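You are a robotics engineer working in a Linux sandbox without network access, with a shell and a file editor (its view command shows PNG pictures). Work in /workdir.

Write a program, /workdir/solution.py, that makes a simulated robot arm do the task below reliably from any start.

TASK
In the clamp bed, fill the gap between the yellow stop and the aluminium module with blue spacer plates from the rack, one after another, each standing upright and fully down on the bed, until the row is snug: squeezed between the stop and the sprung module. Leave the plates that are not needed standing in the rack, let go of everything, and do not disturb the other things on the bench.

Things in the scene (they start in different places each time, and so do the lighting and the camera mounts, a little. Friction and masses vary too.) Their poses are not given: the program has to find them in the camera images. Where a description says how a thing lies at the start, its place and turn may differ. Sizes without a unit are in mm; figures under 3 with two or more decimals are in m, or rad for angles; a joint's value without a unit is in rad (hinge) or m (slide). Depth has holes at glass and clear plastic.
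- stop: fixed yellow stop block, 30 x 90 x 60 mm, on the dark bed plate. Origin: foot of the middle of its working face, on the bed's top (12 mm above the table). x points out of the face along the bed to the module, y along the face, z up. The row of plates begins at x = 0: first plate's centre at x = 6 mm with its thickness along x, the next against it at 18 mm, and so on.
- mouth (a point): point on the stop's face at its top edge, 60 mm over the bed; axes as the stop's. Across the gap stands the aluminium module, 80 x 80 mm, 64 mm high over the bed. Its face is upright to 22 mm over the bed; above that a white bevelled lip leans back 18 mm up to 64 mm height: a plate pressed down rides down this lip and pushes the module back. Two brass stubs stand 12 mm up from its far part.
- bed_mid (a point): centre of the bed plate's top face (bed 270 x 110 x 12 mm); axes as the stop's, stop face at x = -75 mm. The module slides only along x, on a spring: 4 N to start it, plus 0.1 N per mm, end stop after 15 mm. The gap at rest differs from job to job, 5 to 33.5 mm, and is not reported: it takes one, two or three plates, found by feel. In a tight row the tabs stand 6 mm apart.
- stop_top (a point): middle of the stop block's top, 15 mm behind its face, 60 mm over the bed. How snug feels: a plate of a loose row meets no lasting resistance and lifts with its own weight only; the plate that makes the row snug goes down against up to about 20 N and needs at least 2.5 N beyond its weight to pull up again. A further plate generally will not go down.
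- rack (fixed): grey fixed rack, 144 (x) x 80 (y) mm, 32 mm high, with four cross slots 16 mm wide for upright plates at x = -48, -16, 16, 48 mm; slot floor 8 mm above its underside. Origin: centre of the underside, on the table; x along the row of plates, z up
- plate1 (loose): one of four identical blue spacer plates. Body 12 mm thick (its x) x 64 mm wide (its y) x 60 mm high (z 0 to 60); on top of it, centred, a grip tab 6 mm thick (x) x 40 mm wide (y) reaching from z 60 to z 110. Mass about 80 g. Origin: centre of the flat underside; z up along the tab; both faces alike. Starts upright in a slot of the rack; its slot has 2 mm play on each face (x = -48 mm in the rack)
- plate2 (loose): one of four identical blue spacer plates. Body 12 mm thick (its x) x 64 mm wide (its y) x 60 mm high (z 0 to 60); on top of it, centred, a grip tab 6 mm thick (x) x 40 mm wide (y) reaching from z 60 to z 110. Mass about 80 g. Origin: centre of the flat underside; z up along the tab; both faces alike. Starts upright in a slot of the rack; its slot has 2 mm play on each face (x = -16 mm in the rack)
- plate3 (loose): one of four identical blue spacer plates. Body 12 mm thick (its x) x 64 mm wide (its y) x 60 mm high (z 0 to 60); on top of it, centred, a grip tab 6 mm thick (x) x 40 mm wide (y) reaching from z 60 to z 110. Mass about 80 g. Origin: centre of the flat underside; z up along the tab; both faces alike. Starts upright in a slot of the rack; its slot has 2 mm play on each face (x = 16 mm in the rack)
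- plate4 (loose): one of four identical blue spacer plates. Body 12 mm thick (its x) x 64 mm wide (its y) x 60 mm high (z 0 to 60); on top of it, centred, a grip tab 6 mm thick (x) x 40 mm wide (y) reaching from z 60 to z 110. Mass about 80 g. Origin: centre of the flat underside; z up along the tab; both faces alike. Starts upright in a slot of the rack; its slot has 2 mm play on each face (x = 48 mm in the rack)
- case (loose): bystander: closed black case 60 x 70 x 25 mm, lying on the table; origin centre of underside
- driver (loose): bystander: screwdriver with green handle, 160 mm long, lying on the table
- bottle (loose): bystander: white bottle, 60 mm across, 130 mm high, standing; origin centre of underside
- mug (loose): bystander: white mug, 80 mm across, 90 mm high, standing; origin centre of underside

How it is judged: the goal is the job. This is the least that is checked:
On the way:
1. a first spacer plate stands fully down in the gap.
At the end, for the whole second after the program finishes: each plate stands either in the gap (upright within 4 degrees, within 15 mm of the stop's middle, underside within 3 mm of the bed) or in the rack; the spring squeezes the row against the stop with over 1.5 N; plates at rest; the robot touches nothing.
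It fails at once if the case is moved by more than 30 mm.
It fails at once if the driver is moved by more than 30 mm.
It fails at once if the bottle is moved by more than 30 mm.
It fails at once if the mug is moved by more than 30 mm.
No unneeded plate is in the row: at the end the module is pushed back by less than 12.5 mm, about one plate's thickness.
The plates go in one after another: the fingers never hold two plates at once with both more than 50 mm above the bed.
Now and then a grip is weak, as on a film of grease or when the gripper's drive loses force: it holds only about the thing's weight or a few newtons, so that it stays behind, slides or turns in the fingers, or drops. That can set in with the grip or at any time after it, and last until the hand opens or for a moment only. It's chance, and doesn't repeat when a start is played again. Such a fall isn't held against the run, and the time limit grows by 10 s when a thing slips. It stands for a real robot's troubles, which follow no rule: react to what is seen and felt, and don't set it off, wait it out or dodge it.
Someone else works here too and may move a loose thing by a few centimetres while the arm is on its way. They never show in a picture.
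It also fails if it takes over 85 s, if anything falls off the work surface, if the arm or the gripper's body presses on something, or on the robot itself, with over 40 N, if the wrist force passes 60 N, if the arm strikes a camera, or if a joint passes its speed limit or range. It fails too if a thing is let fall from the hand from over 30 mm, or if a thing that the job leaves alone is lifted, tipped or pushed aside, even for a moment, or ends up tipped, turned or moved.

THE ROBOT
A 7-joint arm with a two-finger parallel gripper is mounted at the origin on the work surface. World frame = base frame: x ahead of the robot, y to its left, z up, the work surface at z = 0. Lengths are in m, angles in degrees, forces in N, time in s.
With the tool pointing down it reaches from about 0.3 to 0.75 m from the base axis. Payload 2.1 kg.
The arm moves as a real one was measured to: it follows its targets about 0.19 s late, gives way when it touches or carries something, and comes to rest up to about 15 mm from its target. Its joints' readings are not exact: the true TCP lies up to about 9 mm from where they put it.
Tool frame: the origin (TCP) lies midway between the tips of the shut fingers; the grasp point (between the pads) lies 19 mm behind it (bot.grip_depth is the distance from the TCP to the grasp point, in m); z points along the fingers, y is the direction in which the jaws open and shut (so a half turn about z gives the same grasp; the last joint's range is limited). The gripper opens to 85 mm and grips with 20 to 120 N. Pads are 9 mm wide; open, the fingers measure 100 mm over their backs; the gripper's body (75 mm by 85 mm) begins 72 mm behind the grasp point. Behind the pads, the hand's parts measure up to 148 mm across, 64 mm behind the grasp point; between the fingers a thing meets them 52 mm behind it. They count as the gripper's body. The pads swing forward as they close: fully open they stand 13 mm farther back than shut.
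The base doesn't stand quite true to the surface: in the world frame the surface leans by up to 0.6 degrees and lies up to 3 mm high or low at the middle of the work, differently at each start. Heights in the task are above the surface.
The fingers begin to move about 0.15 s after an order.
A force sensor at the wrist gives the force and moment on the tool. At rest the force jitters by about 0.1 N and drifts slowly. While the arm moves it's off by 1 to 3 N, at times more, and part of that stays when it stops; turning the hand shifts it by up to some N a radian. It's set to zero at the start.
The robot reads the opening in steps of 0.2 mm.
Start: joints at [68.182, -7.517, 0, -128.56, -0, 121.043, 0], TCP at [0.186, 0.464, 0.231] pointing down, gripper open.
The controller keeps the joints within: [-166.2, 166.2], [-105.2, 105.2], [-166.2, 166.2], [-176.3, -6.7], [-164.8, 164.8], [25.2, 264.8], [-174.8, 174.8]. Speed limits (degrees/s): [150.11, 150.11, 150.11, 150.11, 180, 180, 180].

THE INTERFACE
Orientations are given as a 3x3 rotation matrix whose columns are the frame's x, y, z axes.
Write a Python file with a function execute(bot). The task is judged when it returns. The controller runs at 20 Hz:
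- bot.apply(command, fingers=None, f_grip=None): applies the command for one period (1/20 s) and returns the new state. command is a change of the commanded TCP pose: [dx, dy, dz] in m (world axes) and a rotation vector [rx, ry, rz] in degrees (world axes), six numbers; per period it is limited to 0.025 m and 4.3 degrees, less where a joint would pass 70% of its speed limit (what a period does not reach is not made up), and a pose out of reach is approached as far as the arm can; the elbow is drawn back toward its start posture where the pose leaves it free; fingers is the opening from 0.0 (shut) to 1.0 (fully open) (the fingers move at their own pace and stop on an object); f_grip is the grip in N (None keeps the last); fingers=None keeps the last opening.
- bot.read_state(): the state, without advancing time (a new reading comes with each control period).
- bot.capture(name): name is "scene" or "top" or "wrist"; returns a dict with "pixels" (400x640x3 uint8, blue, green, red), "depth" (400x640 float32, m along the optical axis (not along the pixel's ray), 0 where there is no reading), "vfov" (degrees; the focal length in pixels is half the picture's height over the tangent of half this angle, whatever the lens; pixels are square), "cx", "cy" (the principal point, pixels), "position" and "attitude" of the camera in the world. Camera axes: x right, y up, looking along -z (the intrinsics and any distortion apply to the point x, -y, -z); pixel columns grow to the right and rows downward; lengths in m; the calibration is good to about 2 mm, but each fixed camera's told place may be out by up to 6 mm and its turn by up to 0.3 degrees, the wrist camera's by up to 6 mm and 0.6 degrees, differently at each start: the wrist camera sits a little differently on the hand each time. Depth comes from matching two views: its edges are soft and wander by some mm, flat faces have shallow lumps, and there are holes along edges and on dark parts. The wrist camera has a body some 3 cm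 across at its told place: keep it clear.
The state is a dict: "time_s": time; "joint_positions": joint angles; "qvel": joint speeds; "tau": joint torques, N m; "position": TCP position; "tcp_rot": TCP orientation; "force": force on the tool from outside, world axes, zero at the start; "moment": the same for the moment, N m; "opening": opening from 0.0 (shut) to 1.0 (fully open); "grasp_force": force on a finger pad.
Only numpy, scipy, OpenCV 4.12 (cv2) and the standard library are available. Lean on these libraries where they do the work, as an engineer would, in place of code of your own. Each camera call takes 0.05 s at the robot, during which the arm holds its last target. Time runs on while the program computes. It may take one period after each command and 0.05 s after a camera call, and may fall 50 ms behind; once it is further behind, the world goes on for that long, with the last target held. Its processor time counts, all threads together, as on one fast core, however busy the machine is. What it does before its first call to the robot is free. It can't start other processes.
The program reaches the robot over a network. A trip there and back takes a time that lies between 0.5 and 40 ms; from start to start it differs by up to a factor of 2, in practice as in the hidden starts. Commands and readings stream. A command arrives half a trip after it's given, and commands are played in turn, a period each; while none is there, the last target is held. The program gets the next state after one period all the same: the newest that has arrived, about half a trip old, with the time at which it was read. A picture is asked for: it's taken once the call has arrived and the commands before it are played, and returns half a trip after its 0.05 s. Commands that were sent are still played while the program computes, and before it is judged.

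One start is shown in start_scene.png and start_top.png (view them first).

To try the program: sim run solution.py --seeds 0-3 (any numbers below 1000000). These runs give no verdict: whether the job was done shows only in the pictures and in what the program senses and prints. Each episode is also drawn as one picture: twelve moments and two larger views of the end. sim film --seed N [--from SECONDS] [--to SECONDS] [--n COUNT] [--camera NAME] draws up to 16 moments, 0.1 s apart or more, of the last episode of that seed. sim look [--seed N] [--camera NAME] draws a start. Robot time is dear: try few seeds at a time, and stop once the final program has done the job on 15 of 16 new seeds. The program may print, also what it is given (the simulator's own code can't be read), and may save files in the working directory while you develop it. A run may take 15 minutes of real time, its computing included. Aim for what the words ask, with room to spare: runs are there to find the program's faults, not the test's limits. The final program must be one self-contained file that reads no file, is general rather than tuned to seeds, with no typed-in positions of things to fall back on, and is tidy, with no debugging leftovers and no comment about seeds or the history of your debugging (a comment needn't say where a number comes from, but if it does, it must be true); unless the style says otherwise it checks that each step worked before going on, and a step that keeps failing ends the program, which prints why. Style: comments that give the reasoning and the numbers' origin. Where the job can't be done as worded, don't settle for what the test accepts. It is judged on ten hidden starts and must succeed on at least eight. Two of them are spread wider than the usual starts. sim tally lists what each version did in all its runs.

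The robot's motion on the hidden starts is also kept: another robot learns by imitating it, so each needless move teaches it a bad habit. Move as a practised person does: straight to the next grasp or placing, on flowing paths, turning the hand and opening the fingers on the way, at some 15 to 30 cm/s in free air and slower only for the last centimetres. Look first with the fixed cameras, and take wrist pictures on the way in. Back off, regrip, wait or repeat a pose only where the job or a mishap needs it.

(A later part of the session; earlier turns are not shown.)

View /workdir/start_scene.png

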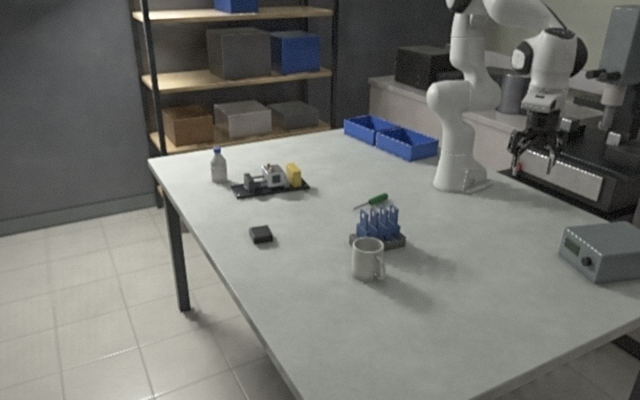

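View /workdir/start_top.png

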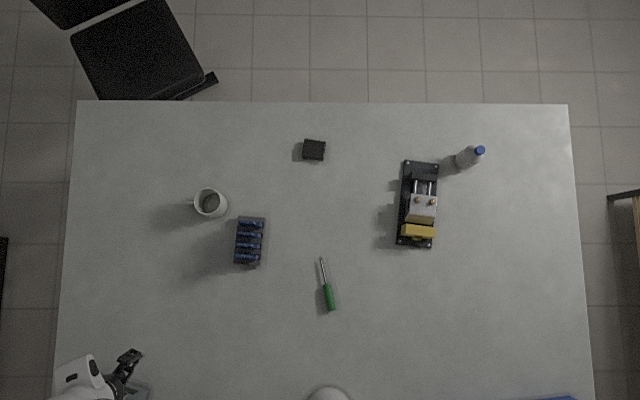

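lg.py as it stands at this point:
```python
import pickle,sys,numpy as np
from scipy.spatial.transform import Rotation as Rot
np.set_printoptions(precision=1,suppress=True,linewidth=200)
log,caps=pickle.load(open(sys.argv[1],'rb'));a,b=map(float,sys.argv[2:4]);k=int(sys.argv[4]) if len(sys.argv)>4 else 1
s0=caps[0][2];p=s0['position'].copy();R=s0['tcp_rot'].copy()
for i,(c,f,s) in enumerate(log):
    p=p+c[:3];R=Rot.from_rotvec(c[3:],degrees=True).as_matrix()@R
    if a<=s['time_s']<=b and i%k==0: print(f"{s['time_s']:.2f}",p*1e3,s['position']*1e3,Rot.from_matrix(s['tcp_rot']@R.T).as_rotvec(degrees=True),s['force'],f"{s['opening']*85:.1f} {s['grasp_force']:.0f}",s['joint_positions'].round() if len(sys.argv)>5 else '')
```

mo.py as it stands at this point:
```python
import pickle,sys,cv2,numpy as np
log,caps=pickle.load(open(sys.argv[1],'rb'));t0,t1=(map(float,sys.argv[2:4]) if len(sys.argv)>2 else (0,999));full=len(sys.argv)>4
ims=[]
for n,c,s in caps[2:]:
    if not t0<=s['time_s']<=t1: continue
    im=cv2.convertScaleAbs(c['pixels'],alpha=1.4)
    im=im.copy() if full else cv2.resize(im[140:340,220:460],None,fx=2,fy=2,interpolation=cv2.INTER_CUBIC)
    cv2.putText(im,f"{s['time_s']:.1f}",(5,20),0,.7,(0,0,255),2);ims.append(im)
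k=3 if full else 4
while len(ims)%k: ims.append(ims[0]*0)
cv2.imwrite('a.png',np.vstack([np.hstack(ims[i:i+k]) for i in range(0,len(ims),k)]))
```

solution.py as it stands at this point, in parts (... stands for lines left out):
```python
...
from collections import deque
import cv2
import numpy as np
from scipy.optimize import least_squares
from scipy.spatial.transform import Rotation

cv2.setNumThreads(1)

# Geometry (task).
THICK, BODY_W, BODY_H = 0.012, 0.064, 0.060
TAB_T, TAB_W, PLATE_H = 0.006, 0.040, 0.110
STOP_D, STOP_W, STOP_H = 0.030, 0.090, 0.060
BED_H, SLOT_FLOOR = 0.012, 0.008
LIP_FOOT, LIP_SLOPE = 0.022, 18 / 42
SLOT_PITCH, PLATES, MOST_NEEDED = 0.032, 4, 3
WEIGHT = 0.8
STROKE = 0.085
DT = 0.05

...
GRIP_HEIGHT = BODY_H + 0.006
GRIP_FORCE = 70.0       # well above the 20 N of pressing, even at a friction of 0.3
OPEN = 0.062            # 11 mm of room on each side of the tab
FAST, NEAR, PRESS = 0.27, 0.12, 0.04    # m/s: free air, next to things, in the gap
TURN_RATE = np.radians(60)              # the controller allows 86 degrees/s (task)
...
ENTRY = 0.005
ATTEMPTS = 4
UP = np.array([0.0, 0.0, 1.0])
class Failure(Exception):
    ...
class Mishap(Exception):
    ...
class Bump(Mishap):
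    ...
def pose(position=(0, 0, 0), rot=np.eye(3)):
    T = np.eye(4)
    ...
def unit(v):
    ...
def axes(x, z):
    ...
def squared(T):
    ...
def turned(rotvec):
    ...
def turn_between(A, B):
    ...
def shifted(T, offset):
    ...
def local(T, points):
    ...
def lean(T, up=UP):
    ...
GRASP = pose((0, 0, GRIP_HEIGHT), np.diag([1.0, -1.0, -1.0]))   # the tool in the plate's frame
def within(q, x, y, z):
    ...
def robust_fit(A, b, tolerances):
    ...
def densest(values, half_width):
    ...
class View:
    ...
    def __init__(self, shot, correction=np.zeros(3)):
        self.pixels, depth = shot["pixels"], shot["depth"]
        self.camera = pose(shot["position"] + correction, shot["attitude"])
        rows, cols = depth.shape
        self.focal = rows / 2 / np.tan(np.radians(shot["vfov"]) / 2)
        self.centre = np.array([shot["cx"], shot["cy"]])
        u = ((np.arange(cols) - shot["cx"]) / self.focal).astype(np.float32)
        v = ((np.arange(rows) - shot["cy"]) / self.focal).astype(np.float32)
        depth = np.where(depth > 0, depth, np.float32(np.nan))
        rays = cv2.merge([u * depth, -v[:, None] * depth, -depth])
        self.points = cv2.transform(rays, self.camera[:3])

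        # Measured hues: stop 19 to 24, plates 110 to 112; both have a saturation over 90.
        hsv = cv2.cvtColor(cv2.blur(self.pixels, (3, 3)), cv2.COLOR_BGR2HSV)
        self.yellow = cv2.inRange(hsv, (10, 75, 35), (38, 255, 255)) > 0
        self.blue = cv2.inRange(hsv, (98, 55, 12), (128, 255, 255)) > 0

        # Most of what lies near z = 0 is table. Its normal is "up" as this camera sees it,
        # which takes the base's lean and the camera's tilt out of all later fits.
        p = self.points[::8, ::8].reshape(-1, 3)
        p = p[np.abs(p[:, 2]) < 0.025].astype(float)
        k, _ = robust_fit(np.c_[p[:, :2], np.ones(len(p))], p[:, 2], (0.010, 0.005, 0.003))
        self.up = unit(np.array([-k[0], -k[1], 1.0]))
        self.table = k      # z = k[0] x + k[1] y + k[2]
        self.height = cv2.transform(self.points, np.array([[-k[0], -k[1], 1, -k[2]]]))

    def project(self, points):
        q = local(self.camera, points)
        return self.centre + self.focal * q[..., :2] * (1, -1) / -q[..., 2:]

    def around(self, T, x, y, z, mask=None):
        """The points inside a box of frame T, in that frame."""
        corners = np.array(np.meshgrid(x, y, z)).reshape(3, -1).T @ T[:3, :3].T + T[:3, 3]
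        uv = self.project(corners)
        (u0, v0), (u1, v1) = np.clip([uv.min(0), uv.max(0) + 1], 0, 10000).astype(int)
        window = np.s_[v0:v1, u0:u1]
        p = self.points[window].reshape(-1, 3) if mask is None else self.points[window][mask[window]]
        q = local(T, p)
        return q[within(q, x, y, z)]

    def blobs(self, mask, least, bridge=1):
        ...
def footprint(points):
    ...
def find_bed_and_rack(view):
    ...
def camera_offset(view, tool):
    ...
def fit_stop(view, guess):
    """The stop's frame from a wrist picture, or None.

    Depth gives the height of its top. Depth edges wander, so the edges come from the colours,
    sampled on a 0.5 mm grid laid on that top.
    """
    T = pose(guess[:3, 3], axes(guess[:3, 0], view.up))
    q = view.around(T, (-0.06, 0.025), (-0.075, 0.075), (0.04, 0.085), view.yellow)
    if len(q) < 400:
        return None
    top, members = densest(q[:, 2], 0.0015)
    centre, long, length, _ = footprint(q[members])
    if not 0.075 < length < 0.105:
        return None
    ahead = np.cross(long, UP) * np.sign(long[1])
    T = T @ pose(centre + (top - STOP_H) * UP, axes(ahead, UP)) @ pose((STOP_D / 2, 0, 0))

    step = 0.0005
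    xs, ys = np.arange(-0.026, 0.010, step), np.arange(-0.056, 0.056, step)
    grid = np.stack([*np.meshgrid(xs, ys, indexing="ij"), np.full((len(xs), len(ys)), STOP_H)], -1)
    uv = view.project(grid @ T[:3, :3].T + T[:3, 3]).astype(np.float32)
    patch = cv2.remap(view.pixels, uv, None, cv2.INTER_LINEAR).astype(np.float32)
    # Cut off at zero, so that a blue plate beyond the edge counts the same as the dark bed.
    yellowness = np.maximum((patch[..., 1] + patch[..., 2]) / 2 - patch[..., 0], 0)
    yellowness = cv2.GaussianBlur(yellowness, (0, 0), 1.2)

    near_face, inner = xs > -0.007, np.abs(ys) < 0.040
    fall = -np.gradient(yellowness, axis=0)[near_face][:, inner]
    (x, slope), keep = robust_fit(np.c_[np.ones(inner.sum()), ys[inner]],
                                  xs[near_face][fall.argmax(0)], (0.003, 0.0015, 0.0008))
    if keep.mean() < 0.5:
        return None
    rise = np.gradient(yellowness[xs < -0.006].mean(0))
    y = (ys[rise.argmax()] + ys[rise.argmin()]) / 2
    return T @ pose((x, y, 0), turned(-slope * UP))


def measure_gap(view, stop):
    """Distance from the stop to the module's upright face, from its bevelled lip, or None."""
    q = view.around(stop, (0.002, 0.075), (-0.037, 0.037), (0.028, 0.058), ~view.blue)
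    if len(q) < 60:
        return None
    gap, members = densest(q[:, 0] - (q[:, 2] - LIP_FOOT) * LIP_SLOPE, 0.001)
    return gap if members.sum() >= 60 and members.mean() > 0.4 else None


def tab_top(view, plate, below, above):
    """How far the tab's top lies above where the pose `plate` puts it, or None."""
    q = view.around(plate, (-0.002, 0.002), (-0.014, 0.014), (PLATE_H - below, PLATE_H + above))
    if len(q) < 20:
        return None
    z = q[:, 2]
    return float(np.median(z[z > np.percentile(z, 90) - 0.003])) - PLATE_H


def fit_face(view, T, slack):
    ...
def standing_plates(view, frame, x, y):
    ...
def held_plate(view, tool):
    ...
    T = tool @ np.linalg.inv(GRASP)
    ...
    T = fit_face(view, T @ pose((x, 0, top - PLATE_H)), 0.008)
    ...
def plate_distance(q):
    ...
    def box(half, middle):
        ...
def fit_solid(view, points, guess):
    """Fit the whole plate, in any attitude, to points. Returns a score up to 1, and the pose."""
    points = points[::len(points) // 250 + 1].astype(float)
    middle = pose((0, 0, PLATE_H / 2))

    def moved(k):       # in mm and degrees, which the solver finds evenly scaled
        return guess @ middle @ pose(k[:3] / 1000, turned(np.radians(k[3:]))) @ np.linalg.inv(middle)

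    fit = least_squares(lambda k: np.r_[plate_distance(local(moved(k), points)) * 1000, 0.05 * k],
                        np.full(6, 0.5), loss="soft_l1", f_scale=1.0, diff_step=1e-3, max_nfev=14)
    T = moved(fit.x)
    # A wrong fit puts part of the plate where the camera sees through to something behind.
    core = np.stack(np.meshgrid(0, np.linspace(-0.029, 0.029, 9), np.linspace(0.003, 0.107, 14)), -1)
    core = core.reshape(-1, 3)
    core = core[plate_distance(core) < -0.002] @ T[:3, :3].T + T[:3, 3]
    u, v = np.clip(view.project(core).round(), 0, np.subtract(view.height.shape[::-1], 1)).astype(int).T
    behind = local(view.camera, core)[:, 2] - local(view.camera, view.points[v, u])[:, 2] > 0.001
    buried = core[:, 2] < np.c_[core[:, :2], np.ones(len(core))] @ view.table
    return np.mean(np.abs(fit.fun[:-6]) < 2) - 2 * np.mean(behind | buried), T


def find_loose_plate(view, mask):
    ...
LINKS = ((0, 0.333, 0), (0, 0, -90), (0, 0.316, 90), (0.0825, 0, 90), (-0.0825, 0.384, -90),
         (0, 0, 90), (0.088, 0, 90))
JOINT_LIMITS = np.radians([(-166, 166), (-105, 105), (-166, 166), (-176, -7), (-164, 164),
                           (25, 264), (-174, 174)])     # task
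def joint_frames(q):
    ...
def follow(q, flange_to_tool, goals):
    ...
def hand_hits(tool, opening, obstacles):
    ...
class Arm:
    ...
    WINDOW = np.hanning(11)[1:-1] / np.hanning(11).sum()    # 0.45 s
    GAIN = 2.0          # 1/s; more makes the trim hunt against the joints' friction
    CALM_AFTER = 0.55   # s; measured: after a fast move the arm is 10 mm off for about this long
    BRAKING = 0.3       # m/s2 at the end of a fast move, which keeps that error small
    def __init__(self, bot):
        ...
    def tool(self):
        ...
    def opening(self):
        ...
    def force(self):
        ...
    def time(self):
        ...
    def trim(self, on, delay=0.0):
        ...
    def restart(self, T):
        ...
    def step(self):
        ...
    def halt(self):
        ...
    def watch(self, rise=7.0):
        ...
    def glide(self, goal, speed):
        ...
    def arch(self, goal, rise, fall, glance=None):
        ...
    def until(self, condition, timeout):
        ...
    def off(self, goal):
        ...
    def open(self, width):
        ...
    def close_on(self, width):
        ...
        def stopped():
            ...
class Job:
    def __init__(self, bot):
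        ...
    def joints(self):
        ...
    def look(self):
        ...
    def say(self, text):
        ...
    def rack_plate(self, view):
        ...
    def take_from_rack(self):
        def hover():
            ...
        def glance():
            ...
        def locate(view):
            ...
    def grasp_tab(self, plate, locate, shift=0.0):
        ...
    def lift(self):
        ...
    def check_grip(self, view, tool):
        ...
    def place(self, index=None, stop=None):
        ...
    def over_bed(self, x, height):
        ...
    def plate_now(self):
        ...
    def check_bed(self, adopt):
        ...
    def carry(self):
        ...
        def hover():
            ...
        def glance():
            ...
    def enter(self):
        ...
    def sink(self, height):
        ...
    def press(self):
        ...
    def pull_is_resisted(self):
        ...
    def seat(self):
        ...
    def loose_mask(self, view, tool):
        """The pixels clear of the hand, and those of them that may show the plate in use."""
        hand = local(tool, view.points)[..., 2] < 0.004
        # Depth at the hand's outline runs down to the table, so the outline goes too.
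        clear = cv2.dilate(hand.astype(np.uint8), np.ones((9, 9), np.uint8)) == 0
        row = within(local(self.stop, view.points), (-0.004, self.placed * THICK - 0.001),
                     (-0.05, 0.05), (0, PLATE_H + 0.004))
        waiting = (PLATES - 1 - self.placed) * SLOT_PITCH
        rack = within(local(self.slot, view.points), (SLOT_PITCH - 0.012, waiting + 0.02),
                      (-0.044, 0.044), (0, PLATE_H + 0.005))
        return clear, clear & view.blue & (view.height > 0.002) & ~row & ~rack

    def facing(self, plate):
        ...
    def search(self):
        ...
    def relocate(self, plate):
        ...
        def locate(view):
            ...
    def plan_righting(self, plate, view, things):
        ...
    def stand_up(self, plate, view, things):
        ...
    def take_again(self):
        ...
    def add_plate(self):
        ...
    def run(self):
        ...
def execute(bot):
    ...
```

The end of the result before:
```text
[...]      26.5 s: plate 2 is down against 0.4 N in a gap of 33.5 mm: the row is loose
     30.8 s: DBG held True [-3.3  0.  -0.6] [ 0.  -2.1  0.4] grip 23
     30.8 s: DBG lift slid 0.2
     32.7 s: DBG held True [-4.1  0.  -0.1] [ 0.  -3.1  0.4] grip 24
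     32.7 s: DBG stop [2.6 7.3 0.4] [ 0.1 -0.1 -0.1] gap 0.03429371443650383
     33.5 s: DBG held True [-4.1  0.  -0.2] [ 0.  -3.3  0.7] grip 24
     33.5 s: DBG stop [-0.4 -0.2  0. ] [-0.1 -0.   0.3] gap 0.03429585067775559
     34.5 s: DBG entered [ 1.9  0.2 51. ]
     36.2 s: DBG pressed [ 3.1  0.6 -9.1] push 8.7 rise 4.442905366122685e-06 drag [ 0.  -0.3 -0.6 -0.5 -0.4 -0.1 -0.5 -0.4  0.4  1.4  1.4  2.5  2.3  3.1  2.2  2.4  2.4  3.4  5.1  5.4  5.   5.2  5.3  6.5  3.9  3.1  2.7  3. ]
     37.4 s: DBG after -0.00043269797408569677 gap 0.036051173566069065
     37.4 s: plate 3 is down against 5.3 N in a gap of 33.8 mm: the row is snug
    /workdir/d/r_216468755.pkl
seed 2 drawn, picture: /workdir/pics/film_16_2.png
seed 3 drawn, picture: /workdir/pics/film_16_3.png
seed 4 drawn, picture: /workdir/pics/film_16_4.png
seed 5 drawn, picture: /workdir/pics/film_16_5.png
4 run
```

```bash
cd /workdir; python3 lg.py d/r_216435091.pkl 3.6 5.7 2; cat > t9.py <<'E'
import pickle,glob,time,sys
from solution import *
np.set_printoptions(precision=2,suppress=True,linewidth=200)
def patch(v,T,xs,ys,z):
    grid=np.stack([*np.meshgrid(xs,ys,indexing='ij'),np.full((len(xs),len(ys)),z)],-1)
    uv=v.project(grid@T[:3,:3].T+T[:3,3]).astype(np.float32)
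    return cv2.remap(v.pixels,uv,None,cv2.INTER_LINEAR).astype(np.float32)
ims=[]
for f in ['216060742','216005348','216409144','216359416','216468755']:
    log,caps=pickle.load(open(f'd/r_{f}.pkl','rb'));stop,rack=find_bed_and_rack(View(caps[1][1]));print(f)
    for n,c,s in caps[2:]:
        v=View(c)
        if np.linalg.norm((s['position']-stop[:3,3])[:2])>.2: continue
        T=fit_stop(v,stop)
        if T is None: continue
        g=measure_gap(v,T)
        if g is None: continue
        if f in('216409144','216359416','216060742'): ims.append(patch(v,T,np.arange(-.04,.14,.0004),np.arange(-.055,.055,.0004),.064))
        xs=np.arange(g+.07,g+.092,.00025);ys=np.arange(-.036,.036,.001)
        p=cv2.GaussianBlur(patch(v,T,xs,ys,.064).mean(2),(0,0),1.5);fall=-np.gradient(p,axis=0);e=xs[fall.argmax(0)];st=fall.max(0)
        x,m=densest(e,.0006)
        print(f"  t {s['time_s']:.1f} tcp {local(T,s['position'])*1e3} lip {g*1e3:.2f} back {(e[m].mean()-.08)*1e3:.2f} n {m.sum()} {st[m].mean():.1f}")
while len(ims)%7: ims.append(ims[0]*0)
cv2.imwrite('a.png',1.4*np.vstack([np.hstack(ims[i:i+7]) for i in range(0,len(ims),7)]))
E
OMP_NUM_THREADS=1 python3 t9.py
```

View /workdir/a.png

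```text
3.61 [ 471.  -204.2  141.8] [ 461.6 -202.7  156.6] [-0.3  0.4 -0.4] [ 1.   5.8 -0.2] 61.9 0 
3.71 [ 473.3 -205.1  135.1] [ 462.6 -203.4  147.3] [-0.4  0.9 -1.1] [0.7 5.  0.2] 61.9 0 
3.81 [ 478.4 -207.5  133.9] [ 464.7 -203.1  140.3] [-0.3  1.2 -2.2] [ 0.6  4.3 -0.1] 61.9 0 
3.91 [ 483.4 -210.2  135.6] [ 467.3 -203.2  135.1] [-0.2  1.3 -2.7] [-0.1  4.5 -1.2] 61.9 0 
4.01 [ 486.2 -211.8  137. ] [ 470.7 -204.8  132.9] [-0.3  1.3 -2.2] [ 0.3  4.5 -1.1] 61.9 0 
4.11 [ 487.3 -212.4  137.6] [ 474.6 -207.2  133.7] [-0.5  1.2 -1.4] [ 0.5  4.5 -0.9] 61.9 0 
4.21 [ 488.  -212.7  137.7] [ 478.  -209.4  135.4] [-0.6  1.  -1. ] [ 0.8  4.3 -0.3] 61.9 0 
4.31 [ 488.3 -212.9  135.7] [ 480.1 -210.9  136.7] [-0.7  0.8 -0.7] [ 0.3  4.2 -0.4] 61.9 0 
4.41 [ 488.5 -212.9  129.3] [ 480.8 -211.4  136.9] [-0.6  0.7 -0.7] [0.5 4.3 0.3] 61.9 0 
4.51 [ 488.6 -212.9  118.4] [ 481.2 -211.4  135.2] [-0.6  0.7 -0.6] [0.8 4.7 0.2] 61.9 0 
4.61 [ 488.6 -213.   105.5] [ 482.4 -211.6  130.7] [-0.5  0.6 -0.6] [0.7 4.6 0.5] 61.9 0 
4.71 [ 488.4 -213.1   92.8] [ 484.  -212.1  122.2] [-0.5  0.5 -0.6] [1.  4.3 0.3] 61.9 0 
4.81 [ 487.9 -213.1   83.3] [ 484.9 -212.4  109.9] [-0.5  0.6 -0.5] [0.8 3.6 1.2] 61.9 0 
4.91 [ 487.3 -212.9   78.9] [ 484.7 -212.5   96.3] [-0.5  0.8 -0.5] [ 0.6  4.5 -0.8] 61.9 0 
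5.01 [ 486.7 -212.8   78.5] [ 483.9 -212.7   84.9] [-0.5  1.  -0.5] [-0.   4.9 -1. ] 61.9 0 
5.11 [ 486.3 -212.6   79.6] [ 483.5 -213.    78.1] [-0.6  1.3 -0.5] [ 0.4  4.8 -1.3] 61.9 0 
5.21 [ 486.1 -212.4   80.3] [ 483.6 -213.1   76.2] [-0.5  1.4 -0.5] [ 0.6  4.7 -0.7] 61.9 0 
5.31 [ 486.1 -212.4   80.3] [ 484.1 -213.4   76.2] [-0.5  1.2 -0.5] [ 0.6  4.5 -0. ] 57.3 0 
5.41 [ 486.1 -212.4   80.3] [ 484.3 -213.4   76.1] [-0.4  1.2 -0.6] [ 0.5  4.5 -0.2] 42.4 0 
5.51 [ 486.1 -212.4   80.3] [ 485.2 -213.2   76.9] [-0.4  1.  -0.6] [ 0.8  4.6 -0.1] 37.5 70 
5.61 [ 486.1 -212.4   81.4] [ 485.2 -212.9   76.7] [-0.3  1.  -0.6] [ 0.5  4.7 -0.8] 37.5 70 
216060742
  t 7.1 tcp [  25.79 -103.31  204.51] lip 30.97 back 30.10 n 23 5.8
  t 17.1 tcp [  49.81 -103.45  214.89] lip 30.49 back 29.29 n 42 8.4
  t 26.6 tcp [  69.22 -101.44  215.99] lip 31.12 back 29.58 n 47 8.1
  t 27.4 tcp [ 39.09  -3.2  174.46] lip 30.84 back 30.88 n 13 0.8
  t 29.9 tcp [35.96 -2.89 61.88] lip 36.16 back 35.80 n 39 12.7
  t 31.2 tcp [ 43.14  -1.42 147.07] lip 35.96 back 35.77 n 63 11.3
216005348
  t 5.7 tcp [  8.88 131.81 208.93] lip 6.33 back 5.20 n 57 6.6
  t 6.5 tcp [  7.98   8.62 174.8 ] lip 6.37 back 17.62 n 27 2.5
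  t 9.1 tcp [ 7.42  5.57 64.95] lip 13.16 back 12.92 n 43 8.9
  t 10.4 tcp [ 14.21   2.59 149.43] lip 12.91 back 11.83 n 68 7.4
216409144
  t 7.2 tcp [ 68.11 -84.52 208.03] lip 23.88 back 21.88 n 57 7.9
  t 7.9 tcp [ 14.19 -10.77 177.14] lip 23.43 back 28.64 n 27 2.9
  t 11.1 tcp [ 7.11  1.64 67.06] lip 23.91 back 16.23 n 32 6.8
  t 17.1 tcp [ 93.75 -89.25 215.13] lip 24.14 back 22.86 n 54 9.1
  t 17.9 tcp [ 31.36  -3.15 178.25] lip 23.56 back 34.13 n 21 5.3
  t 20.4 tcp [18.04  1.08 65.46] lip 24.68 back 20.82 n 18 7.9
  t 21.5 tcp [ 25.89   4.46 135.13] lip 24.10 back 23.70 n 61 9.5
216359416
  t 5.8 tcp [-22.28 114.97 211.5 ] lip 8.82 back 7.97 n 64 5.9
  t 6.5 tcp [  8.53   3.17 173.49] lip 8.71 back 14.15 n 27 3.8
  t 8.9 tcp [ 9.5   0.61 63.26] lip 13.67 back 7.14 n 21 8.4
  t 10.1 tcp [ 20.38  -0.38 136.2 ] lip 12.80 back 11.76 n 63 8.5
216468755
  t 6.4 tcp [  0.06 113.83 210.81] lip 33.53 back 24.56 n 16 2.4
  t 9.4 tcp [15.78 -0.88 64.19] lip 34.31 back 42.58 n 12 0.8
  t 10.1 tcp [17.95  0.38 66.87] lip 34.19 back 33.07 n 16 0.9
  t 11.2 tcp [ 25.31   6.38 188.93] lip 33.53 back 32.71 n 72 8.6
  t 12.6 tcp [ 89.82   8.84 288.54] lip 33.53 back 32.53 n 72 8.2
  t 13.9 tcp [ 24.43  -4.67 148.67] lip 33.88 back 32.49 n 69 9.7
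  t 15.8 tcp [14.26  1.03 66.8 ] lip 34.31 back 37.04 n 12 0.8
  t 16.5 tcp [14.68  0.77 69.8 ] lip 34.15 back 34.24 n 11 1.3
  t 22.7 tcp [ 30.4  111.51 218.73] lip 33.76 back 32.79 n 62 6.7
  t 23.5 tcp [ 34.26  -4.04 177.8 ] lip 33.11 back 35.48 n 30 3.2
  t 26.5 tcp [29.35 -0.59 70.51] lip 33.71 back 38.12 n 14 1.8
  t 32.7 tcp [ 45.58 109.47 218.97] lip 34.29 back 33.14 n 64 6.7
  t 33.5 tcp [ 52.13  -5.49 179.78] lip 34.30 back 42.75 n 20 7.4
  t 36.2 tcp [43.03 -0.93 60.61] lip 36.26 back 26.92 n 35 5.4
  t 37.4 tcp [ 49.27   1.23 133.62] lip 36.05 back 35.34 n 72 11.1
[ WARN:0@2.778] global loadsave.cpp:1063 imwrite_ Unsupported depth image for selected encoder is fallbacked to CV_8U.
```

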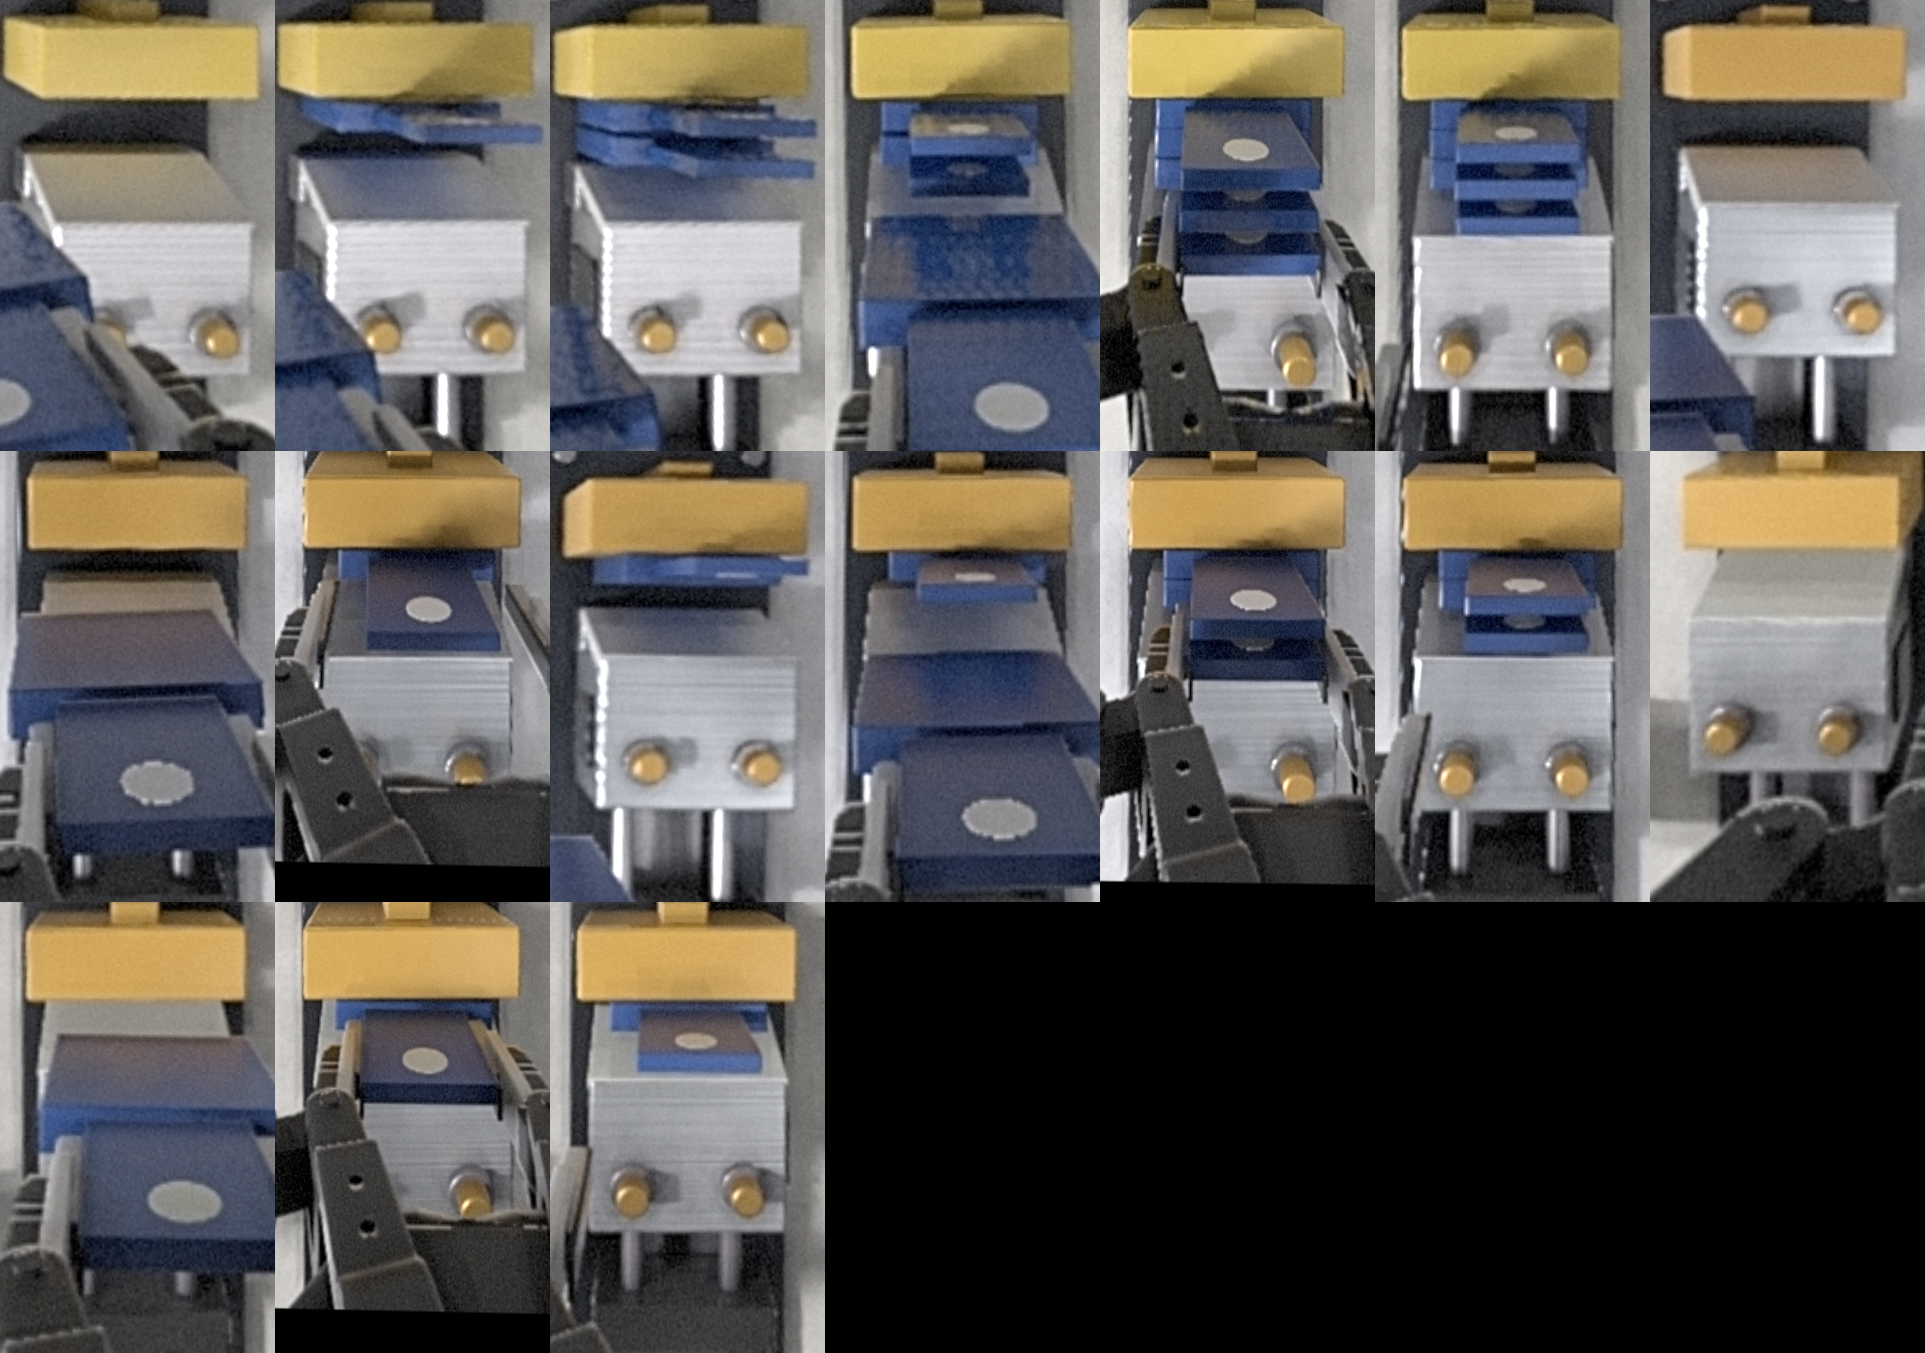

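```bash
cd /workdir; python3 - <<'E'
s=open('solution.py').read()
def rep(a,b):
    global s
    assert s.count(a)==1,a
    s=s.replace(a,b)
rep('''    q = view.around(plate, (-0.002, 0.002), (-0.014, 0.014), (PLATE_H - below, PLATE_H + above))
    if len(q) < 20:
        return None
    z = q[:, 2]
    return float(np.median(z[z > np.percentile(z, 90) - 0.003])) - PLATE_H
''','''    q = view.around(plate, (-0.002, 0.002), (-0.014, 0.014), (PLATE_H - below, PLATE_H + above),
                    view.blue)
    if len(q) < 20:
        return None
    top, members = densest(q[:, 2], 0.0012)
    return top - PLATE_H if members.sum() >= 20 else None
''')
rep('''    return gap if members.sum() >= 60 and members.mean() > 0.4 else None
''','''    # Measured on snug rows, whose width is known: this reads 0.4 mm wide, give or take 0.5 mm.
    return gap - 0.0004 if members.sum() >= 60 and members.mean() > 0.4 else None


def measure_gap_finely(view, stop, about):
    """The same from the module's far top edge, which shows only with the hand well above it."""
    xs = about + MODULE_D + np.arange(-0.004, 0.004, 0.00025)
    patch = view.flattened(stop, xs, np.arange(-0.036, 0.036, 0.001), MODULE_H)
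    fall = -np.gradient(cv2.GaussianBlur(patch.mean(2), (0, 0), 1.5), axis=0)
    edges = xs[fall.argmax(0)]
    members = densest(edges, 0.0006)[1]
    # Measured on snug rows: this reads 0.3 mm narrow, give or take 0.2 mm.
    return edges[members].mean() - MODULE_D + 0.0003 if members.mean() > 0.6 else None
''')
rep("BED_H, SLOT_FLOOR","MODULE_D, MODULE_H = 0.080, 0.064\nBED_H, SLOT_FLOOR")
rep('''    grid = np.stack([*np.meshgrid(xs, ys, indexing="ij"), np.full((len(xs), len(ys)), STOP_H)], -1)
    uv = view.project(grid @ T[:3, :3].T + T[:3, 3]).astype(np.float32)
    patch = cv2.remap(view.pixels, uv, None, cv2.INTER_LINEAR).astype(np.float32)
''','''    patch = view.flattened(T, xs, ys, STOP_H)
''')
rep('''    def around(self,''','''    def flattened(self, T, xs, ys, z):
        """The colours on a grid at height z of frame T, one row for each x."""
        grid = np.stack([*np.meshgrid(xs, ys, indexing="ij"), np.full((len(xs), len(ys)), z)], -1)
        uv = self.project(grid @ T[:3, :3].T + T[:3, 3]).astype(np.float32)
        return cv2.remap(self.pixels, uv, None, cv2.INTER_LINEAR).astype(np.float32)

    def steep(self):
        """Pixels whose depth is smeared across an edge: seen at under 11 degrees, if real."""
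        slope = np.hypot(*np.gradient(np.log(self.depth))) * self.focal
        return ~(slope < 5)

    def around(self,''')
rep("        depth = np.where(depth > 0,","        self.depth = depth = np.where(depth > 0,")
rep("clear & view.blue & (view.height > 0.002) & ~row & ~rack","clear & view.blue & (view.height > 0.002) & ~(row | rack | view.steep())")
rep('loss="soft_l1"','loss="cauchy"')
open('solution.py','w').write(s)
E
cat > t10.py <<'E'
import pickle,glob,time,sys
from solution import *
import solution as S
np.set_printoptions(precision=1,suppress=True,linewidth=200)
def job(f):
    log,caps=pickle.load(open(f,'rb'));j=Job.__new__(Job);s=caps[0][2];tool=pose(s['position'],s['tcp_rot']);shot=caps[0][1]
    j.mount=np.linalg.inv(tool)@pose(shot['position'],shot['attitude']);j.offset=camera_offset(View(shot),tool);j.stop,j.rack=find_bed_and_rack(View(caps[1][1]));j.slot=j.rack@pose((-.048,0,.008));j.placed=0;j.say=print
    def look(c):
        tool=pose(c['position'],c['attitude'])@np.linalg.inv(j.mount);return View(c,-tool[:3,:3]@j.offset),tool
    return j,caps,look
if __name__=='__main__':
  for f,t0,t1 in [('216435091',10,20),('216468755',9,17)]:
    j,caps,look=job(f'd/r_{f}.pkl')
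    for n,c,s in caps[2:]:
        if not t0<s['time_s']<t1: continue
        v,tool=look(c);st=fit_stop(v,j.stop)
        if st is None: continue
        j.stop=st;print(round(s['time_s'],1),round(s['position'][2],3),'top',tab_top(v,j.place(),.01,.055))
        if s['position'][2]>.13:
            m=j.loose_mask(v,tool)[1];T=find_loose_plate(v,m)
            def d(T): return None if T is None else f"{local(j.place(),T[:3,3])*1e3} top {local(j.place(),(T@[0,0,.11,1])[:3])*1e3} {np.degrees(turn_between(j.place(),T))}"
            if T is not None: T=j.facing(T);print('   ',m.sum(),d(T),'|',d(fit_face(v,T,.005)))
            else: print('   none',m.sum(),[len(b[0]) for b in v.blobs(m,50,7)])
E
OMP_NUM_THREADS=1 python3 t10.py; python3 mo.py d/r_216468755.pkl 10 17 full
```

View /workdir/a.png

```text
10.9 0.079 top -6.905057753092692e-05
12.5 0.079 top -0.0006776579433286217
12.5 0.079 top -0.0010665806203564582
12.5 0.079 top -0.0008778579811699744
14.1 0.199 top None
    661 [ 4.9  2.3 -0.1] top [  5.7   3.3 109.9] [-0.4  0.5  1.7] | [ 4.5  2.3 -0.1] top [  5.6   3.3 109.9] [-0.4  0.7  0.2]
14.6 0.191 top None
    651 [ 4.9  0.2 -0.1] top [  5.8   0.8 109.9] [-0.2  0.5  1.9] | [ 5.6  0.2 -0.1] top [  5.3   0.8 109.9] [-0.3 -0.1  1.2]
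16.8 0.076 top -0.00015155004874480016
17.5 0.078 top None
18.5 0.199 top None
    507 [ 7.1  1.4 -0.2] top [  6.1   1.4 109.8] [-0.1 -0.5 -0. ] | [ 5.   1.4 -0.2] top [  5.8   1.4 109.8] [0.1 0.4 0.8]
19.0 0.191 top None
    607 [ 3.6  1.2 -0. ] top [  6.1   2.1 109.9] [-0.1  1.4  0.9] | [ 5.2  1.2 -0.1] top [  5.5   2.1 109.9] [-0.4  0.3  0.9]
9.4 0.074 top 0.00035366100616952834
10.1 0.076 top -0.00016405289198624662
11.2 0.199 top -7.169892491837304e-05
    1315 [-0.3  3.7 -0.1] top [  3.3   3.8 109.8] [ 0.2  1.9 -1.1] | [ 0.1  3.7 -0.2] top [  2.4   3.8 109.8] [ 0.1  1.2 -0.7]
12.6 0.299 top -0.001369449051707855
    683 [6.  6.1 0.5] top [ -0.7   3.7 110.3] [ 0.8 -3.6 -0.9] | [-0.2  6.2  0.1] top [  3.4   3.9 110. ] [1.4 1.7 1.8]
13.9 0.158 top -0.00024233094503924024
    1140 [ 2.8  3.4 -0.1] top [  1.4   4.2 109.9] [-0.5 -0.7  0.5] | [ 3.1  3.4 -0.1] top [  0.9   4.2 109.9] [-0.6 -1.1  1.9]
15.8 0.076 top -0.00024943460491641534
16.5 0.079 top -0.00013370987514989274
```

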